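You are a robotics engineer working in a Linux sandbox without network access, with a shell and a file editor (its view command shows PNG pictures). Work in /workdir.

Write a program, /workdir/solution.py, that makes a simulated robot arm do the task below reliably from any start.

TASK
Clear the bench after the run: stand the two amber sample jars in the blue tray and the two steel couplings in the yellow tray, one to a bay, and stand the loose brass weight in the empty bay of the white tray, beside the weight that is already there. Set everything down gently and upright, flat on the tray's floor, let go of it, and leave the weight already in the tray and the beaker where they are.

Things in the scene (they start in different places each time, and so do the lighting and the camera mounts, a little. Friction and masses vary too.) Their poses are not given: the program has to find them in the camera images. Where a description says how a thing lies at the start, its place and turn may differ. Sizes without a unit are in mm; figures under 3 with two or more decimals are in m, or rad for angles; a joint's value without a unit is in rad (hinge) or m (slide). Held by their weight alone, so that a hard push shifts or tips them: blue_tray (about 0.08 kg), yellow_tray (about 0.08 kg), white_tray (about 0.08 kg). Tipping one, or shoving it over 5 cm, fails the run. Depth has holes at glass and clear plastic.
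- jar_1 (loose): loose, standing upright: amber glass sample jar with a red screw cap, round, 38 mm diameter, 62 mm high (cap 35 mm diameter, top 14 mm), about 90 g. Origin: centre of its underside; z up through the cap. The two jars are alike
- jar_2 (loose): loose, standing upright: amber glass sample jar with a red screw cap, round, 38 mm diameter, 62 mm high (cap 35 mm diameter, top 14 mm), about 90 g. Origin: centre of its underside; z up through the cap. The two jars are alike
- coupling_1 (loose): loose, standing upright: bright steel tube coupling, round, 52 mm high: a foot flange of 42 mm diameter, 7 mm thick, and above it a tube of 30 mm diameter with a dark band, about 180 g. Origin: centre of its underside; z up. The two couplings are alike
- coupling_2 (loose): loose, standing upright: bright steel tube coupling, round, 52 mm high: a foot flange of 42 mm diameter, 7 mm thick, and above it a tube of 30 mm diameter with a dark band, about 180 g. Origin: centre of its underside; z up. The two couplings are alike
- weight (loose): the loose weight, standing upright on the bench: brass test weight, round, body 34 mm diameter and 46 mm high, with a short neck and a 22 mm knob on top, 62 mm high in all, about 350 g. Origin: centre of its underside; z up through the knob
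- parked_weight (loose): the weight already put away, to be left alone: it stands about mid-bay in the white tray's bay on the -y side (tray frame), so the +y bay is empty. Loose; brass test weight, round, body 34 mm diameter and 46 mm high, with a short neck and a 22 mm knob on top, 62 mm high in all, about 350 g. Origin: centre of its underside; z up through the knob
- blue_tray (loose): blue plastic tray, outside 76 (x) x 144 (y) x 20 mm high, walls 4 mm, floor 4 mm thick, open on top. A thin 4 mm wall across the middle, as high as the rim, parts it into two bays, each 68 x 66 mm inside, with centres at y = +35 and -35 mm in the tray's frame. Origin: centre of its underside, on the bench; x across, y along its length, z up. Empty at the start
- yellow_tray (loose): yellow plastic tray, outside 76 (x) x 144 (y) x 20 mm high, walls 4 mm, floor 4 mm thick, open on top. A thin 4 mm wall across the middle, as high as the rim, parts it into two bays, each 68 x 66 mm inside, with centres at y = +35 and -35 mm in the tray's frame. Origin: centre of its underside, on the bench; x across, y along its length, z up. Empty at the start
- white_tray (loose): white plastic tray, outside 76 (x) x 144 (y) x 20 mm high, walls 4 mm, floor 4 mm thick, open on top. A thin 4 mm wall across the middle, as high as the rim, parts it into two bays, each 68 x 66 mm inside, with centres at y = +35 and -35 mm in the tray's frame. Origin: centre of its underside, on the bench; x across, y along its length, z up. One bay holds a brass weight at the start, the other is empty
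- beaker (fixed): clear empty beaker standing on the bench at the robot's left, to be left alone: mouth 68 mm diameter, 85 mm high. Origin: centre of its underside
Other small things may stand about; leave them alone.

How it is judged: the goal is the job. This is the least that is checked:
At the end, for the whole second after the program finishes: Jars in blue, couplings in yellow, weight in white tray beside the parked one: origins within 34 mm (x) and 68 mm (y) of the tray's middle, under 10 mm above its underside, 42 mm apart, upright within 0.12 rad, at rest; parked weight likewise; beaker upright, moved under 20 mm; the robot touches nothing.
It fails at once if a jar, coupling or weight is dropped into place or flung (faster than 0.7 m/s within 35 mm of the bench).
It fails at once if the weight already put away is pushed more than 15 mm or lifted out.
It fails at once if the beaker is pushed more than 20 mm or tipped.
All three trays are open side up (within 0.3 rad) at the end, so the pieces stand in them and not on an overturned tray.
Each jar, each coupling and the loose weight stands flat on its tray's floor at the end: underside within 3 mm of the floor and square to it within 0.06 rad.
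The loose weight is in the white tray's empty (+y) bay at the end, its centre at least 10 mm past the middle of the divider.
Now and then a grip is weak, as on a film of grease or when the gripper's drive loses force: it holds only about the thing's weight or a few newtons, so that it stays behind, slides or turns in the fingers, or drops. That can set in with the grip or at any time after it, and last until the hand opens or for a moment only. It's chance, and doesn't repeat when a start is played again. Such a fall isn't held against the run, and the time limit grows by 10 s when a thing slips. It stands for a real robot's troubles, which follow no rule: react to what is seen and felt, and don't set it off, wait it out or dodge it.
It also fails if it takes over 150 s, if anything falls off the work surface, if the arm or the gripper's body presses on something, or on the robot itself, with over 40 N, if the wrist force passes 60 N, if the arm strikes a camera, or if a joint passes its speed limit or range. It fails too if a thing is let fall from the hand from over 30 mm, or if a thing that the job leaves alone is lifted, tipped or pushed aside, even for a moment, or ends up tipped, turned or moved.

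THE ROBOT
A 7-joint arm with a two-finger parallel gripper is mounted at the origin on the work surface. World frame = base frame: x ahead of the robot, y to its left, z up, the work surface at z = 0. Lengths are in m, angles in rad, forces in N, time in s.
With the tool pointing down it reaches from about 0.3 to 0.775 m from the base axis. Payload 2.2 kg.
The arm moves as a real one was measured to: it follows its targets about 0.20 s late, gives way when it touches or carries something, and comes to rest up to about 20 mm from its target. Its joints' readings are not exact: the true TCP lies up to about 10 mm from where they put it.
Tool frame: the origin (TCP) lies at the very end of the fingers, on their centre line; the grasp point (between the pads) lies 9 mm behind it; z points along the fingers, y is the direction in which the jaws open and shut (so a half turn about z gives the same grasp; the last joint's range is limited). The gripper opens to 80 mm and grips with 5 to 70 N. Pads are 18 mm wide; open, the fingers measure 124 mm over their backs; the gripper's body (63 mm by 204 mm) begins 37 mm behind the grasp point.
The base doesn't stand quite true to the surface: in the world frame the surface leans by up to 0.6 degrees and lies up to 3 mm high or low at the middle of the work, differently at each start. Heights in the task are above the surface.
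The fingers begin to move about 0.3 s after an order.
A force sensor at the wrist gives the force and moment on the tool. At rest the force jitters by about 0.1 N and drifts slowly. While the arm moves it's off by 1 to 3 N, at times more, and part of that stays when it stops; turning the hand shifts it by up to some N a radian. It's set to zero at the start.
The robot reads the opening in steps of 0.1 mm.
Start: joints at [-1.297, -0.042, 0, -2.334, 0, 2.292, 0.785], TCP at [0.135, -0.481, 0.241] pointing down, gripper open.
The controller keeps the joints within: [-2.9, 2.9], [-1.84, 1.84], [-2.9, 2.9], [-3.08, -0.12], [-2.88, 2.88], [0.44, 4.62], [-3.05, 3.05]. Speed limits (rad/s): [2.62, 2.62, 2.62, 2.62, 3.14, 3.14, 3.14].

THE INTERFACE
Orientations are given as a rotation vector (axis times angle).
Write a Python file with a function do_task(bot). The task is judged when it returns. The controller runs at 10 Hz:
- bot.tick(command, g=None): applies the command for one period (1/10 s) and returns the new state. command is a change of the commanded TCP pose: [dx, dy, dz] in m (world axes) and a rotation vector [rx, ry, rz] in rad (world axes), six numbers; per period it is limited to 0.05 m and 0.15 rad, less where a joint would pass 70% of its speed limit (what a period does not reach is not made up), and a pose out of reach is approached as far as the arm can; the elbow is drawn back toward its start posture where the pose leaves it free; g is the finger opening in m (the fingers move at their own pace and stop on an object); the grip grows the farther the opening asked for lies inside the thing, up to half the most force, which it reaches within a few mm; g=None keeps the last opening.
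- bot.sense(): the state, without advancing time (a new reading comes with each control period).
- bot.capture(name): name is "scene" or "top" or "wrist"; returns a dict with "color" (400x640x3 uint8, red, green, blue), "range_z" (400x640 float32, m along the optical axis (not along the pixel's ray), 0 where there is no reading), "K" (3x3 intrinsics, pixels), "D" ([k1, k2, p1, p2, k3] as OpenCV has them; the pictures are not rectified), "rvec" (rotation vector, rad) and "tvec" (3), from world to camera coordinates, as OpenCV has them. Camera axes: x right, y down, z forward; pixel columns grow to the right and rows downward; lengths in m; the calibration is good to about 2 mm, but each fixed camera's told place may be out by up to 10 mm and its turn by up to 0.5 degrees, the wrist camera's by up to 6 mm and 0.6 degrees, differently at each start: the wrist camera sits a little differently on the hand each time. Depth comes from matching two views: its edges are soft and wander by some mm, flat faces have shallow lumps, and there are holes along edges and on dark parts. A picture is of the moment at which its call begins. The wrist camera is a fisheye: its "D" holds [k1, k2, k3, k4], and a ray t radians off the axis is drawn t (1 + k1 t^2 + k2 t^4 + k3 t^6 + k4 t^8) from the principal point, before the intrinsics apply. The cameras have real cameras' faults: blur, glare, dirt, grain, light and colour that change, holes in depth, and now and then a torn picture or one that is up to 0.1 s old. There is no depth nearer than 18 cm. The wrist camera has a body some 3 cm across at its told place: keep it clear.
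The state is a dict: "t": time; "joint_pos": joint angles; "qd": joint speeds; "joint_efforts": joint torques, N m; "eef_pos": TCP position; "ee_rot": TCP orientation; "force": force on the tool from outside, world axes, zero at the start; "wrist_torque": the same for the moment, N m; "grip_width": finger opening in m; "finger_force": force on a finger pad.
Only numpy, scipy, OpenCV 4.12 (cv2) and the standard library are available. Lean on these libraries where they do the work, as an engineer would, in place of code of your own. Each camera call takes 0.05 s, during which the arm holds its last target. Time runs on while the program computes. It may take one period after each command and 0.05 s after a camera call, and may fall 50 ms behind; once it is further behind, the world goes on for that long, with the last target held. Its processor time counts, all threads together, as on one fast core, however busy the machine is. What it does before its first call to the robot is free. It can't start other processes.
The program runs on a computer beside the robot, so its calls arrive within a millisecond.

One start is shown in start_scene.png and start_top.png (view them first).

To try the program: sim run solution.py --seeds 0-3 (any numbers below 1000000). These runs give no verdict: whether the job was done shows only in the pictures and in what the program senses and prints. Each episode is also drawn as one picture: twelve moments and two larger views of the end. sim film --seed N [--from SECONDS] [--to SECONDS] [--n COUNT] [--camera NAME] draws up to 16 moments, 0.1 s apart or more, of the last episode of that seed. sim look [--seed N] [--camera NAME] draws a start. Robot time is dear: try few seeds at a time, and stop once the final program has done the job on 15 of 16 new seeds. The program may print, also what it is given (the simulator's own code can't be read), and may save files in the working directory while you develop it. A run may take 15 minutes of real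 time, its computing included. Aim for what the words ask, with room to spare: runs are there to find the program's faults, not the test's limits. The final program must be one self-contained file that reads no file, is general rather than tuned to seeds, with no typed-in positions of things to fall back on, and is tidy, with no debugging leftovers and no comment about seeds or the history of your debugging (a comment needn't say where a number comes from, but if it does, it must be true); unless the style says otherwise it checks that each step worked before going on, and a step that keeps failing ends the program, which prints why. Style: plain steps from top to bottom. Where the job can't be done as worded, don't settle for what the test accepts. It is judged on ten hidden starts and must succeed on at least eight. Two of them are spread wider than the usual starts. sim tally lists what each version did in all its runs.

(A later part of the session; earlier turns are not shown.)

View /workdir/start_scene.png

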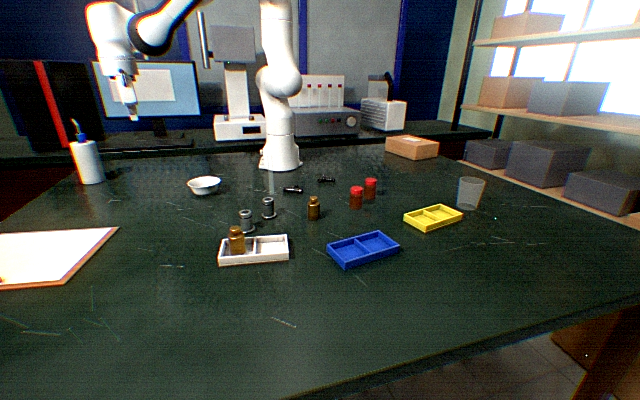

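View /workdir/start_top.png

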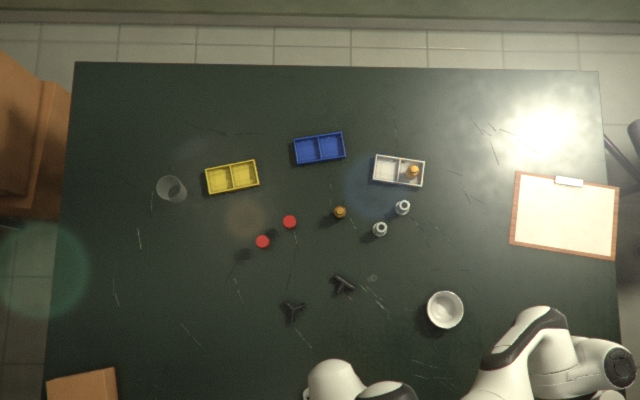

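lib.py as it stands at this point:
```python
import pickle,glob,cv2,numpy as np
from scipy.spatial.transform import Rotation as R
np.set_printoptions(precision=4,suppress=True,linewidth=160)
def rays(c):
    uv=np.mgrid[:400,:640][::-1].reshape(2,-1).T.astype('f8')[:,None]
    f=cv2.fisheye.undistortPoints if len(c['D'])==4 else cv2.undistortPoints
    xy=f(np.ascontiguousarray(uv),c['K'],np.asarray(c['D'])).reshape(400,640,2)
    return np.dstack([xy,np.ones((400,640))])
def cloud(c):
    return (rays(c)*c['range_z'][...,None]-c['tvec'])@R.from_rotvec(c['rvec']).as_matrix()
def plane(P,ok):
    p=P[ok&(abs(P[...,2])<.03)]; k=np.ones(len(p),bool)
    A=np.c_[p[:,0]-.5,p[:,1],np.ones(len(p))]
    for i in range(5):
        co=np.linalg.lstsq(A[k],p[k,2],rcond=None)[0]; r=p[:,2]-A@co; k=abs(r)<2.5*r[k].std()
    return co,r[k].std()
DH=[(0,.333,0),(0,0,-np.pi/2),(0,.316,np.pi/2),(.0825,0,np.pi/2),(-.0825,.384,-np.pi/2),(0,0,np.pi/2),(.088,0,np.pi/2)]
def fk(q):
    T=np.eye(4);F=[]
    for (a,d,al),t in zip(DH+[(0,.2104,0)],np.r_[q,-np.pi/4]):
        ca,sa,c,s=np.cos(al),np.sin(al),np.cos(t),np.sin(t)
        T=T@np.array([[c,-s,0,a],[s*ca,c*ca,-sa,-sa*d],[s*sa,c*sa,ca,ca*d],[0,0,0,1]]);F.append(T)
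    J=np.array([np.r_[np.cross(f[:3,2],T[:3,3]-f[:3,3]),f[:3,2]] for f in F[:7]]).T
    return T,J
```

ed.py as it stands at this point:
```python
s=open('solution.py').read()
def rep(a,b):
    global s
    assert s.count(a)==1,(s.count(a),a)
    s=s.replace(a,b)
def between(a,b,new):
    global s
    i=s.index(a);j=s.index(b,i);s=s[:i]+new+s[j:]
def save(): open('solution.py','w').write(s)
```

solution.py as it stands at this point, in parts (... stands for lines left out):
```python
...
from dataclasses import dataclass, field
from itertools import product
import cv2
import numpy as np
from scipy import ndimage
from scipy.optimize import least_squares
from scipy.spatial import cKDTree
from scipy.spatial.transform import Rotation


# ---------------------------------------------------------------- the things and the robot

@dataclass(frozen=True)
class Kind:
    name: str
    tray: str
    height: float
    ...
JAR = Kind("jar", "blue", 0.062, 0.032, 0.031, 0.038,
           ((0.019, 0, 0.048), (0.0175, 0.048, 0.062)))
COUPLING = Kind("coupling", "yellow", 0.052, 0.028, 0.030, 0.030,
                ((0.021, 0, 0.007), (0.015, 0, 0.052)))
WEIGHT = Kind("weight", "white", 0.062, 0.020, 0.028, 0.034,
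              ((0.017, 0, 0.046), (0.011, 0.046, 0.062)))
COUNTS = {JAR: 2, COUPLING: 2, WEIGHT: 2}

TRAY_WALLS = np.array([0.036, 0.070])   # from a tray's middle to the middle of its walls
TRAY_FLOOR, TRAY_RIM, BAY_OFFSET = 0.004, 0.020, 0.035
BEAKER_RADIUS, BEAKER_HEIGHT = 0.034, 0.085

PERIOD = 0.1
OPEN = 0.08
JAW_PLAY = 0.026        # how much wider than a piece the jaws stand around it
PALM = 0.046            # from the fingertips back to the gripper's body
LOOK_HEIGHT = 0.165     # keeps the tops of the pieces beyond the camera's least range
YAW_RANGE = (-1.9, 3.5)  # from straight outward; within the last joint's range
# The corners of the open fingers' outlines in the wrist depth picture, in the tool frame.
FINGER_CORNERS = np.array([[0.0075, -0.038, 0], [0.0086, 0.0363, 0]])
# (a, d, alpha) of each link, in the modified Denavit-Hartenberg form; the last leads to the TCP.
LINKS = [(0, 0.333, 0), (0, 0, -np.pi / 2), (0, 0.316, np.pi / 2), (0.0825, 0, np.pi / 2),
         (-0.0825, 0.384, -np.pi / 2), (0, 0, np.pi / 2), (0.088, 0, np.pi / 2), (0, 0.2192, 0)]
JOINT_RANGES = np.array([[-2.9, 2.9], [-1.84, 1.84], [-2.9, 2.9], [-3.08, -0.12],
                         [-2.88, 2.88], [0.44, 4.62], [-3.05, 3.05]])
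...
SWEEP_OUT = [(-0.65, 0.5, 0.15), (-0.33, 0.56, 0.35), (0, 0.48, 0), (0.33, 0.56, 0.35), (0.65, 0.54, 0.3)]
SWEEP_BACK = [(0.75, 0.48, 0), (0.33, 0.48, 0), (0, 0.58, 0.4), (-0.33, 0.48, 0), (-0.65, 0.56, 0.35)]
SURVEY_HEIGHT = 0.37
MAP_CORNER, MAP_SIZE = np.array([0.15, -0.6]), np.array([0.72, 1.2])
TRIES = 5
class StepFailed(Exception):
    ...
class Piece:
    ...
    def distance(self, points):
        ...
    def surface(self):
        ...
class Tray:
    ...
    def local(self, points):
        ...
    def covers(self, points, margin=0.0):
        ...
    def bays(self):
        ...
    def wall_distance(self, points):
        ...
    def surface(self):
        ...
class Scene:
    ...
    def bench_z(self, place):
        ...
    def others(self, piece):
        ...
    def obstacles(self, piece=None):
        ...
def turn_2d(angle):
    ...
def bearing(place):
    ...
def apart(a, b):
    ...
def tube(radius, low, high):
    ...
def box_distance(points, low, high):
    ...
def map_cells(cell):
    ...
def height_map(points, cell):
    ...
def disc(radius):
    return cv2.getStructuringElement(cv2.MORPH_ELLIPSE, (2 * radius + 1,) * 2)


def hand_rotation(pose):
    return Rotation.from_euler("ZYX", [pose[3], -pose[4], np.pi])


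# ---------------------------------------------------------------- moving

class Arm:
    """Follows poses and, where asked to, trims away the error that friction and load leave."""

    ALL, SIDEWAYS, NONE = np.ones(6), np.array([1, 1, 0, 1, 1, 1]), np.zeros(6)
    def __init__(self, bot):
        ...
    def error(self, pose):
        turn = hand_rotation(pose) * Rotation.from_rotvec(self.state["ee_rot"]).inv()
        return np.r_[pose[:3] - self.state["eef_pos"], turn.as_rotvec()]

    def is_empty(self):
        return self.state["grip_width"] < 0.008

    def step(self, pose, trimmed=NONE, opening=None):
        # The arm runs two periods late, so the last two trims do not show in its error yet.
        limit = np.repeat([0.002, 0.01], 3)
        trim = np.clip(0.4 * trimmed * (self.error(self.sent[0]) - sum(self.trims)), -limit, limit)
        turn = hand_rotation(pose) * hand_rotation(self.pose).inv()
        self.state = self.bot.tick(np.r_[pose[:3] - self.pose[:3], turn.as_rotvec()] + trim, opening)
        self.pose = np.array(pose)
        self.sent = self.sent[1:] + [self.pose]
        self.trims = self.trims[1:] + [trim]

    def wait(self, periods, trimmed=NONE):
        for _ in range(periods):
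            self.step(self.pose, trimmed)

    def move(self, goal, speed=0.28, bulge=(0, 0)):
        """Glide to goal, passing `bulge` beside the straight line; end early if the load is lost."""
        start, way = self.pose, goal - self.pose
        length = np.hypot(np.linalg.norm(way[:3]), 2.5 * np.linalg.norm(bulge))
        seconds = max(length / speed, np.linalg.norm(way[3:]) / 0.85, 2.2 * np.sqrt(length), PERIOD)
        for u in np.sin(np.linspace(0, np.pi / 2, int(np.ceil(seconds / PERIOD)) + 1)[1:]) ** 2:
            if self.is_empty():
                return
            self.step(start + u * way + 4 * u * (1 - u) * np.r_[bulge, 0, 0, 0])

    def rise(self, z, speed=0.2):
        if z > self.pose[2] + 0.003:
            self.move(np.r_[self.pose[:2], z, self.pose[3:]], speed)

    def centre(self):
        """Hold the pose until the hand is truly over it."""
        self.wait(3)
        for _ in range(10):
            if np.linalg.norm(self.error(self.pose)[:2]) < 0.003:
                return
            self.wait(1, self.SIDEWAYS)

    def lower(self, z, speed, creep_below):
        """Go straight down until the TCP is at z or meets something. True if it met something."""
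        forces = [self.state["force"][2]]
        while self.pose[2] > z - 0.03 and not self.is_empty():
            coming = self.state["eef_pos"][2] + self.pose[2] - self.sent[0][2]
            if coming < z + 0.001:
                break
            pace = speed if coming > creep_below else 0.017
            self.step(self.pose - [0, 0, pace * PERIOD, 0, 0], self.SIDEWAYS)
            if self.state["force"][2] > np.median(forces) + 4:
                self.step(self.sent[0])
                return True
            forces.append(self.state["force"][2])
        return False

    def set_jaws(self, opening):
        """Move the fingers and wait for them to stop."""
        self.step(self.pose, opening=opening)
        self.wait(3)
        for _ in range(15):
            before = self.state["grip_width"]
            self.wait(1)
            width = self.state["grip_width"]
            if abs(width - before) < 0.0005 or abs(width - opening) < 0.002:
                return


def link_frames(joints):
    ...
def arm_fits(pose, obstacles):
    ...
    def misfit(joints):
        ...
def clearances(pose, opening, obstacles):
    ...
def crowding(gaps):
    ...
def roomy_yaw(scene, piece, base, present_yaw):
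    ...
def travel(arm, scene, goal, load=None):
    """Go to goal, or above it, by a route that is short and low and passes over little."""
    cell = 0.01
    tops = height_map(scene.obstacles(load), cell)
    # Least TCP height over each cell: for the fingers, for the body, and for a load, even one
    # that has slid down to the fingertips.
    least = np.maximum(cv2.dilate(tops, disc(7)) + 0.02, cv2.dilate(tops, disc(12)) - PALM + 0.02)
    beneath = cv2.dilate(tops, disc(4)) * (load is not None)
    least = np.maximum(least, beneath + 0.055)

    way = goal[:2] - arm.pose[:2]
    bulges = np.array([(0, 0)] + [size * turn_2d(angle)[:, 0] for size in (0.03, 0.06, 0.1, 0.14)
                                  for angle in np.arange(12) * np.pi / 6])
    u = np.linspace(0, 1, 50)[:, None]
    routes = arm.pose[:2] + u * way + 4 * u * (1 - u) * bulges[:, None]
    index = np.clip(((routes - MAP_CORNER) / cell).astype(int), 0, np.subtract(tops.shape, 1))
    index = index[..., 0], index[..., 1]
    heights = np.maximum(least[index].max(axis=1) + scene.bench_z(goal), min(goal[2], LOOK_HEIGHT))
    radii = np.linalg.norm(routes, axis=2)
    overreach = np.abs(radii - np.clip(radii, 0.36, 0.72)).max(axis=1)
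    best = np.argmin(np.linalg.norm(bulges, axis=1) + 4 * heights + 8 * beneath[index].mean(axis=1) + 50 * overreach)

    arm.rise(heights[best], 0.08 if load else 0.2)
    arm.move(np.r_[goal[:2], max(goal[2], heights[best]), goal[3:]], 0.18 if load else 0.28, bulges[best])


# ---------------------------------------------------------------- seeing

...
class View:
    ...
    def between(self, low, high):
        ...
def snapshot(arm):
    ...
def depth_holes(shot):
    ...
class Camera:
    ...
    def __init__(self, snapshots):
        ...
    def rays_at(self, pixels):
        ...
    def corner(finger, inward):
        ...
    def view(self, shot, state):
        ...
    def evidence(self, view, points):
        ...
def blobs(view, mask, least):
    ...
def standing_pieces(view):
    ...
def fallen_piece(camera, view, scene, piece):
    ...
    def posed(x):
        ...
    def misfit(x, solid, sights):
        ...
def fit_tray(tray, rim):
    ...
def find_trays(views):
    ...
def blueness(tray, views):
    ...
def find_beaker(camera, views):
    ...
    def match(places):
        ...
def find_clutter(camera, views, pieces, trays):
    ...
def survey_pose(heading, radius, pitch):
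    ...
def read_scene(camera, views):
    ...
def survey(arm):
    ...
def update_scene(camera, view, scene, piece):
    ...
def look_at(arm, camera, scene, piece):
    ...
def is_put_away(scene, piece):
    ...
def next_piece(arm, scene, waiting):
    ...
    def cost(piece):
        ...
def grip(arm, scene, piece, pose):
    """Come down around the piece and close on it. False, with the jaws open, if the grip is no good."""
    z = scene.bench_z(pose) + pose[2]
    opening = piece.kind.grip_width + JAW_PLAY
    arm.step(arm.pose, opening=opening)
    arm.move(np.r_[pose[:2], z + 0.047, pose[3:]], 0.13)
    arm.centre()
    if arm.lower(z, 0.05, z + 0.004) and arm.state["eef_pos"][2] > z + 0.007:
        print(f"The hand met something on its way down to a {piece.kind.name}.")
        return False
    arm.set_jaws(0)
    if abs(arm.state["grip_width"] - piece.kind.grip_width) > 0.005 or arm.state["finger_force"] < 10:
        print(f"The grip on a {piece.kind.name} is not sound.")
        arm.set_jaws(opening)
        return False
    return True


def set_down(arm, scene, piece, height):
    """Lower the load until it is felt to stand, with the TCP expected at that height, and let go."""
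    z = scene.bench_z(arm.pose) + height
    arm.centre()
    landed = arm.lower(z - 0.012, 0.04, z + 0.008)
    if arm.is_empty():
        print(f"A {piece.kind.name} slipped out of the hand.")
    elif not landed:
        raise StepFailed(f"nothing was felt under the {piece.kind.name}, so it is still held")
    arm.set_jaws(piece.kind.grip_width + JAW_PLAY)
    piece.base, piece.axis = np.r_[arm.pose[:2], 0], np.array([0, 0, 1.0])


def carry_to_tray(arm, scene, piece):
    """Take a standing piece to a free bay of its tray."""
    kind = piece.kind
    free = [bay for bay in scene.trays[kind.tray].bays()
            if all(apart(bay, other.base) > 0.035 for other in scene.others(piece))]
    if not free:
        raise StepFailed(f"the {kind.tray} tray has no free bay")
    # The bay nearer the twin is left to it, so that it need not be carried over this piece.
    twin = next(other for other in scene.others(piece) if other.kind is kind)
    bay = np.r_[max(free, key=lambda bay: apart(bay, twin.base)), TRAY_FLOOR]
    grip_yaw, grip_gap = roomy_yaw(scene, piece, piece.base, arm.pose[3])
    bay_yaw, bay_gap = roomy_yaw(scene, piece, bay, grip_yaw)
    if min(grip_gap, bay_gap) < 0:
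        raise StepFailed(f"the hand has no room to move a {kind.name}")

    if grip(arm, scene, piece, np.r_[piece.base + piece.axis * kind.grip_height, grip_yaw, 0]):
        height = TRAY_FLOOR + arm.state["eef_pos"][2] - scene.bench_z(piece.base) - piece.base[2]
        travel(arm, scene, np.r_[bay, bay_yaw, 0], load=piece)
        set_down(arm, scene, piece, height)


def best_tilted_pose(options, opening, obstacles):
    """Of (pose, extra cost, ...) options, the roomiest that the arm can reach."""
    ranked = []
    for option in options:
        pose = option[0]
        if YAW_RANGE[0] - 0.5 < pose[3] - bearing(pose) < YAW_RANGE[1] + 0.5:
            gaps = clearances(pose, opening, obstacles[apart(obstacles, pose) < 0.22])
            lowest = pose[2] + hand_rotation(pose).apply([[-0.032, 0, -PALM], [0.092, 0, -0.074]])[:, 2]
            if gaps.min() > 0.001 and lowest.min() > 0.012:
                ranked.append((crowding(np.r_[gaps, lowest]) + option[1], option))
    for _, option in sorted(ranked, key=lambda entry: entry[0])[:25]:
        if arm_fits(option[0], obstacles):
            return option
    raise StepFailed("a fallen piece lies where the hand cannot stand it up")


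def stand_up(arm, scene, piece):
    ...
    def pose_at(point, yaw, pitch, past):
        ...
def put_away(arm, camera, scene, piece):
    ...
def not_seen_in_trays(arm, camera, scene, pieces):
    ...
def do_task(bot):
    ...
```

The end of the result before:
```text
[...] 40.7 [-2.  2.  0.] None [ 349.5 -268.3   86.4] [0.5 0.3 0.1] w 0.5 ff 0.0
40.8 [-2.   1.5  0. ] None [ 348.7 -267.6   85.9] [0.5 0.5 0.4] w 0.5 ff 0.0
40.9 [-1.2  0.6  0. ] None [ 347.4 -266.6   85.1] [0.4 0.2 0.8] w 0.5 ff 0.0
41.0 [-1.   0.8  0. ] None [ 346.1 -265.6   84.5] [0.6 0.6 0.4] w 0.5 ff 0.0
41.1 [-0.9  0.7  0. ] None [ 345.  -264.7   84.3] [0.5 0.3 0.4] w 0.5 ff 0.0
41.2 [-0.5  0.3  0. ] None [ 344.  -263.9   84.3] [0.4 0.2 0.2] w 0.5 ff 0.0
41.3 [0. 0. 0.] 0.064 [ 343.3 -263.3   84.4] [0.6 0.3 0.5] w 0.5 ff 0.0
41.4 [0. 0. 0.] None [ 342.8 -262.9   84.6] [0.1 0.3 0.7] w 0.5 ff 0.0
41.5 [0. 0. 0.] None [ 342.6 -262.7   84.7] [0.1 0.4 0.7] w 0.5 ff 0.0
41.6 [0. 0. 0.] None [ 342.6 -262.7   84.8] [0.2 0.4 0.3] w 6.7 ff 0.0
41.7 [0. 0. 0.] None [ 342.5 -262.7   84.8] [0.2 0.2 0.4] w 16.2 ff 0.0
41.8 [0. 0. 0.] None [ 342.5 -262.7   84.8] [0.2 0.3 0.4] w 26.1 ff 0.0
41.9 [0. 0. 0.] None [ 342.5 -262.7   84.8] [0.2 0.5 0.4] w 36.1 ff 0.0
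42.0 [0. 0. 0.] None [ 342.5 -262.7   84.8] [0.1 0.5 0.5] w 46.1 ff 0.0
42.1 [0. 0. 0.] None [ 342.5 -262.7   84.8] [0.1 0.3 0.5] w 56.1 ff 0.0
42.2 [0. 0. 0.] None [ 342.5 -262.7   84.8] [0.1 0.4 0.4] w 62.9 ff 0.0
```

```bash
cd /workdir; cat > dr.py <<'E'
from lib import *
import sys
np.set_printoptions(precision=1)
for t in sys.argv[1:]:
    L,C=pickle.load(open('data/run_%s.pkl'%t,'rb'))
    for i,(c,g,s) in enumerate(L):
        if g and s['finger_force']>3:
            p=s['eef_pos'];e=p[:2]/np.linalg.norm(p[:2]);M=np.array([e,[-e[1],e[0]]])
            P=np.array([l[2]['eef_pos']-p for l in L[i:i+30]]);j=P[:,2].argmin();k=P[:,2].argmax()
            D=P[j:k,:2]@M.T
            print(t,'sink %.1f'%(P[j,2]*1e3),[np.interp([.003,.015,.035,.07],P[j:k,2],D[:,a])*1e3 for a in (0,1)])
E
python3 dr.py 17942 92387
```

```text
17942 sink 0.0 [array([ 3.6,  8.8, 11.7, 14.1]), array([-0.4, -0.4, -0.2,  0. ])]
17942 sink -4.2 [array([ 3.5,  6.7,  9.5, 11.9]), array([-0.3, -0.3, -0.4, -0.4])]
17942 sink -0.0 [array([ 3. ,  8.4, 11.5, 13.9]), array([-0.3, -0.2, -0.1,  0.1])]
17942 sink -5.3 [array([ 4. ,  7.1,  9.7, 11.9]), array([ 0.2,  0.1, -0.1, -0.3])]
17942 sink 0.0 [array([ 3.3,  7.9, 10.8, 13.2]), array([ 0.1, -0.1, -0.4, -0.6])]
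92387 sink -4.0 [array([ 4.1,  7.7, 10.5, 12.9]), array([-0.2, -0.1,  0. ,  0.2])]
92387 sink 0.0 [array([ 3.7,  8.7, 11.8, 14.5]), array([-0.2, -0.2, -0. ,  0.3])]
92387 sink -4.4 [array([ 3.9,  7.4, 10.2, 12.6]), array([0.8, 0.7, 0.6, 0.6])]
92387 sink -2.2 [array([ 3.9,  7.7, 10.6, 13.3]), array([ 0.7,  0.5,  0.1, -0.2])]
92387 sink -1.8 [array([ 3.3,  7. ,  9.9, 12.7]), array([0.3, 0.3, 0.2, 0. ])]
```

```bash
cd /workdir; python3 - <<'E'
from ed import *
rep('''    def step(self''','''    def is_firm(self):
        return self.state["finger_force"] > 20

    def step(self''')
between('    def move(self','    def centre','''    def glide(self, path, seconds, until):
        """Follow path(u) smoothly from u = 0 to 1. False if until() ended that early."""
        for u in np.sin(np.linspace(0, np.pi / 2, int(seconds / PERIOD) + 2)[1:]) ** 2:
            if until and until():
                return False
            self.step(path(u))
        return True

    def move(self, goal, speed=0.28, bulge=(0, 0), until=None):
        """Go to goal, passing `bulge` beside the straight line."""
        start, way = self.pose, goal - self.pose
        length = np.hypot(np.linalg.norm(way[:3]), 2.5 * np.linalg.norm(bulge))
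        seconds = max(length / speed, np.linalg.norm(way[3:]) / 0.85, 2.2 * np.sqrt(length))
        return self.glide(lambda u: start + u * way + 4 * u * (1 - u) * np.r_[bulge, 0, 0, 0], seconds, until)

    def rise(self, z, speed=0.15, until=None):
        """Go straight up, leaning in against the outward drift as the joints' friction turns round."""
        start, way = self.pose, max(z - self.pose[2], 0)
        inward = -0.011 * turn_2d(bearing(start))[:, 0]
        return self.glide(lambda u: start + np.r_[inward * (1 - np.exp(-u * way / 0.022)), u * way, 0, 0],
                          max(way / speed, 2.2 * np.sqrt(way)), until)

''')
between('            if self.state["force"][2] > np.median','    def set_jaws','''            free_force = np.median(forces[:8])
            if self.state["force"][2] > free_force + 4:
                # A jolt, or a load that slides for a moment, passes; true contact lasts.
                self.wait(2)
                if self.state["force"][2] > free_force + 2.5:
                    self.step(self.pose + [0, 0, 0.004, 0, 0])
                    return True
            forces.append(self.state["force"][2])
        return False

''')
rep('''    """Go to goal, or above it, by a route that is short and low and passes over little."""
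''','''    """Go to goal, or above it, by a route that is short and low and passes over little.

    False if it stopped short: the load is lost, or its grip is weak and there is room to put it down.
    """
''')
between('    index = np.clip(((routes','    heights = np.max','''    index = cell_at(routes)
''')
rep('''    way = goal[:2] - arm.pose[:2]
''','''    def cell_at(places):
        index = np.clip(((places[..., :2] - MAP_CORNER) / cell).astype(int), 0, np.subtract(tops.shape, 1))
        return index[..., 0], index[..., 1]

    way = goal[:2] - arm.pose[:2]
''')
rep('''    tops = height_map(scene.obstacles(load), cell)
''','''    obstacles = scene.obstacles(load)
    tops = height_map(obstacles, cell)
''')
between('    arm.rise(heights[best]','# -----------','''    end = np.r_[goal[:2], max(goal[2], heights[best]), goal[3:]]
    if load is None:
        return arm.rise(heights[best]) and arm.move(end, bulge=bulges[best])

    def slipping():
        return arm.is_empty() or not arm.is_firm()

    def must_stop():
        low = np.r_[arm.pose[:2], load.kind.grip_height, arm.pose[3:]]
        return arm.is_empty() or (slipping() and beneath[cell_at(low)] == 0
                                  and clearances(low, load.kind.grip_width + JAW_PLAY, obstacles).min() > 0.008)

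    return arm.rise(heights[best], 0.06, slipping) and arm.move(end, 0.18, bulges[best], must_stop)


''')
rep('arm.state["finger_force"] < 10','not arm.is_firm()')
between('''    arm.centre()
    landed''','    piece.base, piece.axis = np.r_[arm.pose','''    if not arm.is_empty():
        arm.centre()
    felt = arm.lower(z - 0.009, 0.04, z + 0.008)
    if arm.is_empty():
        print(f"A {piece.kind.name} slipped out of the hand.")
    elif not felt and arm.state["eef_pos"][2] > z:
        raise StepFailed(f"the {piece.kind.name} cannot be brought down, so it is still held")
    arm.set_jaws(piece.kind.grip_width + JAW_PLAY)
''')
rep('''"""Lower the load until it is felt to stand, with the TCP expected at that height, and let go."""''',
'''"""Lower the load, which should stand once the TCP is at that height, and let go.

    A weak grip slides down the standing load and feels little; it is let go a little lower.
    """''')
between('        height = TRAY_FLOOR + arm','def best_tilted','''        height = arm.state["eef_pos"][2] - scene.bench_z(piece.base) - piece.base[2]
        if travel(arm, scene, np.r_[bay, bay_yaw, 0], load=piece):
            height += TRAY_FLOOR
        else:
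            print(f"The grip on a {kind.name} failed on the way.")
        set_down(arm, scene, piece, height)


''')
rep("OPEN = 0.08\n","")
save()
E
cat > topple.py <<'E'

_pa=put_away
_done=set()
def put_away(arm,camera,scene,piece):
    if piece.kind not in _done:
        _done.add(piece.kind)
        look_at(arm,camera,scene,piece)
        k=piece.kind;ob=scene.obstacles(piece)
        sp=map_cells(.02).reshape(-1,2);sp=sp[(abs(np.linalg.norm(sp,axis=1)-.52)<.06)&(abs(sp[:,1])<.3)]
        room=cKDTree(ob[:,:2]).query(sp)[0];sp=sp[np.argsort(-room)[:10]]
        rng=np.random.default_rng()
        end,_=best_tilted_pose([(np.r_[s,.03,bearing(s)+y,.75],rng.random()*3) for s in sp for y in np.linspace(-1.6,3,8)],.07,ob)
        if grip(arm,scene,piece,np.r_[piece.base[:2],k.grip_height,roomy_yaw(scene,piece,piece.base,arm.pose[3])[0],0]):
            arm.rise(.16);arm.move(np.r_[end[:2],.16,end[3:]]);arm.move(np.r_[end[:2],.06,end[3:]])
            set_down(arm,scene,piece,.032);arm.rise(.17);arm.move(np.r_[arm.pose[:4],0])
        _pa(arm,camera,scene,piece)
        if len(_done)==3: raise StepFailed('test over')
E
cat solution.py harness.py topple.py > dev2.py; sim run dev2.py --seeds 3-4
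```

```text
seed 3: ran (25.03 s, 0.63 s of it while the program computed)
  peaks (forces smoothed over 0.04 s; joint_speed as a share of its limit): {'wrist_N': 3.53, 'joint_speed': 0.7}
  printed:
      7.5 survey [-1.4  0.4  3.2]
      9.6 look_at coupling [480.5 348.3   0.1] [0. 0. 1.] in tray [135.4 -35.9]
      13.2 grip True yaw 1.43 err [-1.6 -0.7 -0.1  2.9  3.3 -1.8] w 0.0298 f 34.9 [-1.3 -0.6 -0.2]
      19.8 set_down err [-0.8 -0.8  1.4 -5.3  8.6 -1.5]
      23.5 look_at coupling [383.8 292.6  21.4] [-0.5 -0.8 -0.1] in tray [221.   35.7]
    A coupling has fallen over; standing it up.
    Stopped: a fallen piece lies where the hand cannot stand it up.
    tag 08969
seed 4: ran (25.82 s, 0.72 s of it while the program computed)
  peaks (forces smoothed over 0.04 s; joint_speed as a share of its limit): {'wrist_N': 4.31, 'joint_speed': 0.65}
  printed:
      7.5 survey [-2.3  0.5 -3.4]
      9.6 look_at jar [455.1 219.5  -0.1] [0. 0. 1.] in tray [ 222.  -393.6]
      13.0 grip True yaw 0.65 err [-1.6 -0.4  1.4  1.5  0.5 -4.9] w 0.0370 f 35.0 [1.7 0.  0.3]
      20.5 set_down err [-0.1  0.2  3.4 -7.   4.6 -7. ]
      24.2 look_at jar [359.3 296.2  18.4] [ 0.7 -0.7 -0. ] in tray [ 331.7 -448.5]
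    A jar has fallen over; standing it up.
    Stopped: a fallen piece lies where the hand cannot stand it up.
    tag 77752
seed 3 drawn, picture: /workdir/pics/film_17_3.png
seed 4 drawn, picture: /workdir/pics/film_17_4.png
2 run
```

View /workdir/pics/film_17_4.png

```bash
cd /workdir; cat > o2.py <<'E'
from lib import *
import solution as S,time
ls=S.least_squares
def spy(*a,**k):
    r=ls(*a,**k);print('   ',r.x.round(2),r.nfev,round(np.linalg.norm(r.fun[:12]),4),S.link_frames(r.x)[5][2,3].round(3),end=' ');return r
S.least_squares=spy
for r in (.45,.62):
  for y in np.arange(-2.4,4.1,.8):
    for p in (-.78,.78):
        t=time.process_time();ok=S.arm_fits(np.array([r,0,.015,y,p]),np.array([[5.,5,5]]));print(r,round(y,1),p,ok,round(time.process_time()-t,3))
E
python3 o2.py
```

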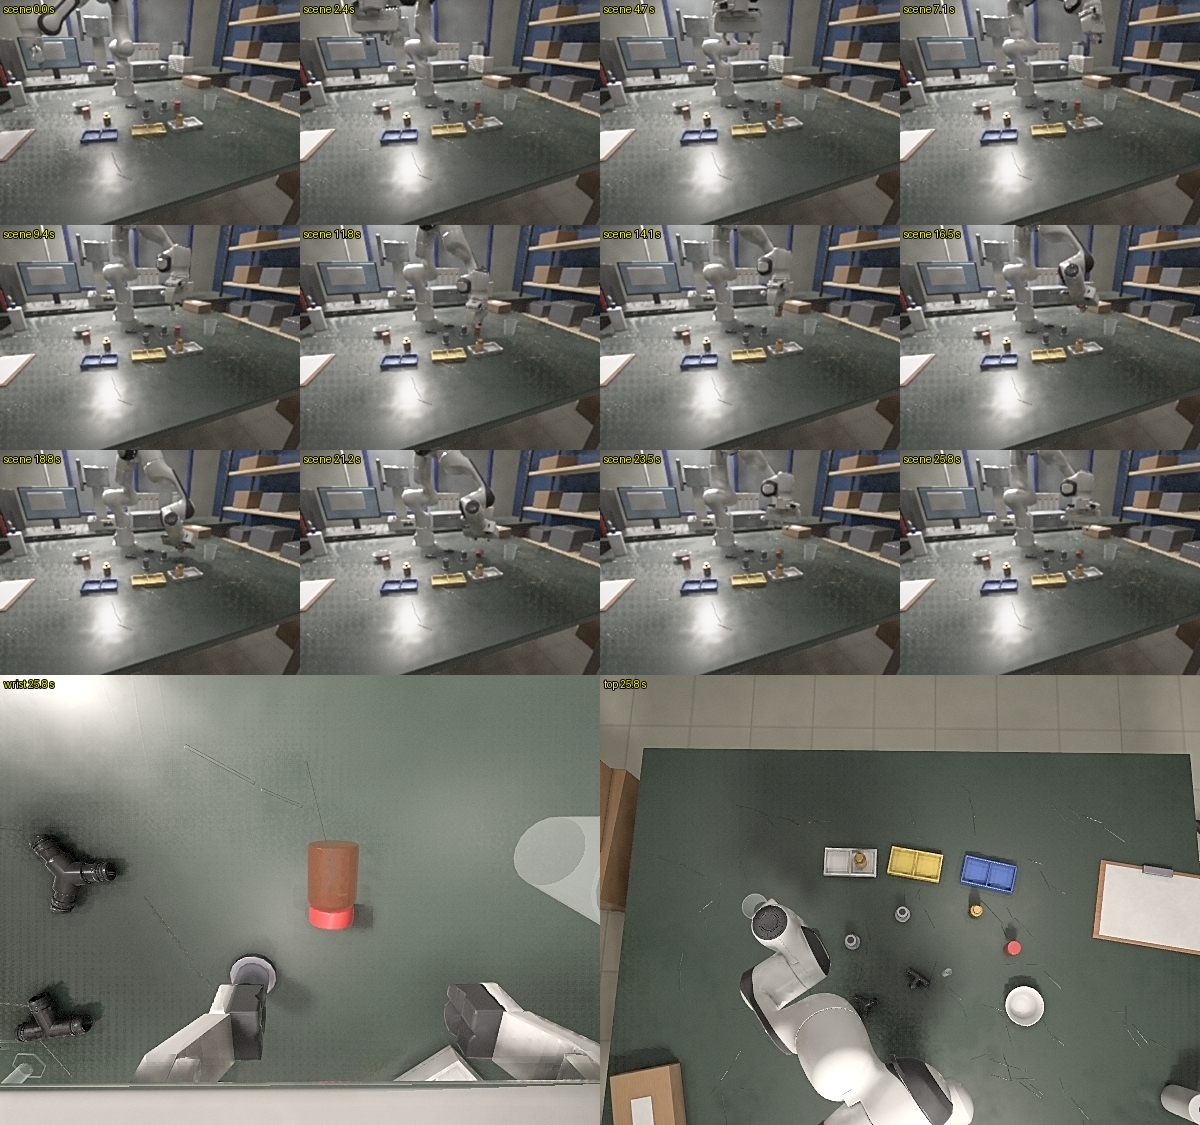

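```text
    [-1.19  0.93  0.7  -2.65 -0.55  3.59  2.95] 15 0.0011 0.137 0.45 -2.4 -0.78 True 0.013
    [ 1.17  1.15 -1.02 -1.99  0.54  1.89  2.95] 9 0.0019 0.206 0.45 -2.4 0.78 True 0.007
    [-0.52  0.53  0.29 -2.33  0.96  2.37  1.26] 10 0.0012 0.226 0.45 -1.6 -0.78 True 0.008
    [ 1.21  0.83 -0.88 -2.37 -0.17  2.59  2.95] 9 0.0012 0.206 0.45 -1.6 0.78 True 0.007
    [-0.33  0.65  0.16 -2.03  0.37  1.99  1.15] 10 0.0004 0.229 0.45 -0.8 -0.78 True 0.007
    [ 1.31  0.98 -0.81 -2.67  0.39  3.48  1.99] 15 0.0025 0.15 0.45 -0.8 0.78 False 0.01
    [ 0.    0.72 -0.   -1.87  0.    1.81  0.79] 7 0.0006 0.233 0.45 0.0 -0.78 True 0.005
    [ 0.    0.78 -0.   -2.69 -0.    4.25  0.79] 9 0.0014 0.11 0.45 0.0 0.78 True 0.007
    [ 0.33  0.65 -0.16 -2.03 -0.37  1.99  0.42] 11 0.0004 0.229 0.45 0.8 -0.78 True 0.008
    [-0.26  0.42  0.12 -2.49  1.96  2.52 -2.07] 15 0.004 0.233 0.45 0.8 0.78 False 0.01
    [ 0.52  0.53 -0.29 -2.33 -0.96  2.37  0.31] 12 0.0012 0.226 0.45 1.6 -0.78 True 0.009
    [-0.52  0.54  0.29 -2.31  0.9   2.35 -1.87] 12 0.0011 0.226 0.45 1.6 0.78 True 0.009
    [ 0.08  0.42  0.04 -2.5  -2.05  2.47  0.48] 15 0.0034 0.232 0.45 2.4 -0.78 False 0.011
    [-0.3   0.66  0.15 -2.01  0.34  1.97 -2.01] 12 0.0005 0.229 0.45 2.4 0.78 True 0.009
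    [-0.06  0.78  0.02 -2.69 -0.07  4.24 -2.41] 9 0.0014 0.11 0.45 3.2 -0.78 True 0.007
    [ 0.02  0.72 -0.01 -1.88 -0.03  1.81 -2.39] 7 0.0006 0.233 0.45 3.2 0.78 True 0.006
    [-1.16  0.91  0.59 -2.54 -1.06  3.51 -2.95] 13 0.0022 0.12 0.45 4.0 -0.78 False 0.01
    [ 0.31  0.64 -0.13 -2.05 -0.42  2.01 -2.72] 8 0.0004 0.229 0.45 4.0 0.78 True 0.006
    [-1.    1.09  0.83 -2.17 -0.25  3.29  2.82] 15 0.0012 0.144 0.62 -2.4 -0.78 True 0.011
    [ 0.78  1.51 -1.17 -1.14  0.68  1.49  2.95] 11 0.0049 0.208 0.62 -2.4 0.78 False 0.009
    [-0.55  0.86  0.41 -1.77  0.61  2.3   1.66] 10 0.0007 0.211 0.62 -1.6 -0.78 True 0.008
    [ 0.69  0.94 -0.58 -1.75 -0.38  2.31  2.95] 8 0.0009 0.206 0.62 -1.6 0.78 True 0.006
    [-0.28  1.09  0.2  -1.2   0.28  1.64  1.34] 11 0.0019 0.224 0.62 -0.8 -0.78 True 0.008
    [ 1.03  1.11 -0.85 -2.15  0.28  3.23  1.92] 15 0.0012 0.146 0.62 -0.8 0.78 True 0.01
    [-0.    1.28  0.   -0.78 -0.    1.3   0.79] 14 0.0061 0.235 0.62 0.0 -0.78 False 0.01
    [ 0.    0.83 -0.   -2.23 -0.    3.83  0.79] 7 0.001 0.11 0.62 0.0 0.78 True 0.006
    [ 0.28  1.09 -0.2  -1.2  -0.28  1.64  0.23] 12 0.0019 0.224 0.62 0.8 -0.78 True 0.009
    [-1.03  1.11  0.85 -2.15 -0.28  3.23 -0.35] 14 0.0012 0.146 0.62 0.8 0.78 True 0.01
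    [ 0.55  0.86 -0.41 -1.77 -0.61  2.3  -0.09] 11 0.0007 0.211 0.62 1.6 -0.78 True 0.008
    [-0.53  0.87  0.39 -1.73  0.59  2.25 -1.5 ] 9 0.0007 0.212 0.62 1.6 0.78 True 0.007
    [ 1.    1.09 -0.81 -2.16  0.36  3.29 -1.35] 15 0.0012 0.138 0.62 2.4 -0.78 True 0.011
    [-0.26  1.11  0.19 -1.16  0.26  1.6  -1.83] 11 0.0021 0.225 0.62 2.4 0.78 False 0.008
    [-0.07  0.83  0.04 -2.23 -0.07  3.83 -2.39] 10 0.001 0.11 0.62 3.2 -0.78 True 0.008
    [ 0.02  1.28 -0.02 -0.78 -0.02  1.3  -2.4 ] 14 0.0061 0.235 0.62 3.2 0.78 False 0.01
    [-1.16  1.27  0.9  -2.04 -1.04  3.06 -2.95] 13 0.0032 0.121 0.62 4.0 -0.78 False 0.01
    [ 0.28  1.06 -0.18 -1.25 -0.33  1.68 -2.93] 11 0.0018 0.223 0.62 4.0 0.78 True 0.008
```

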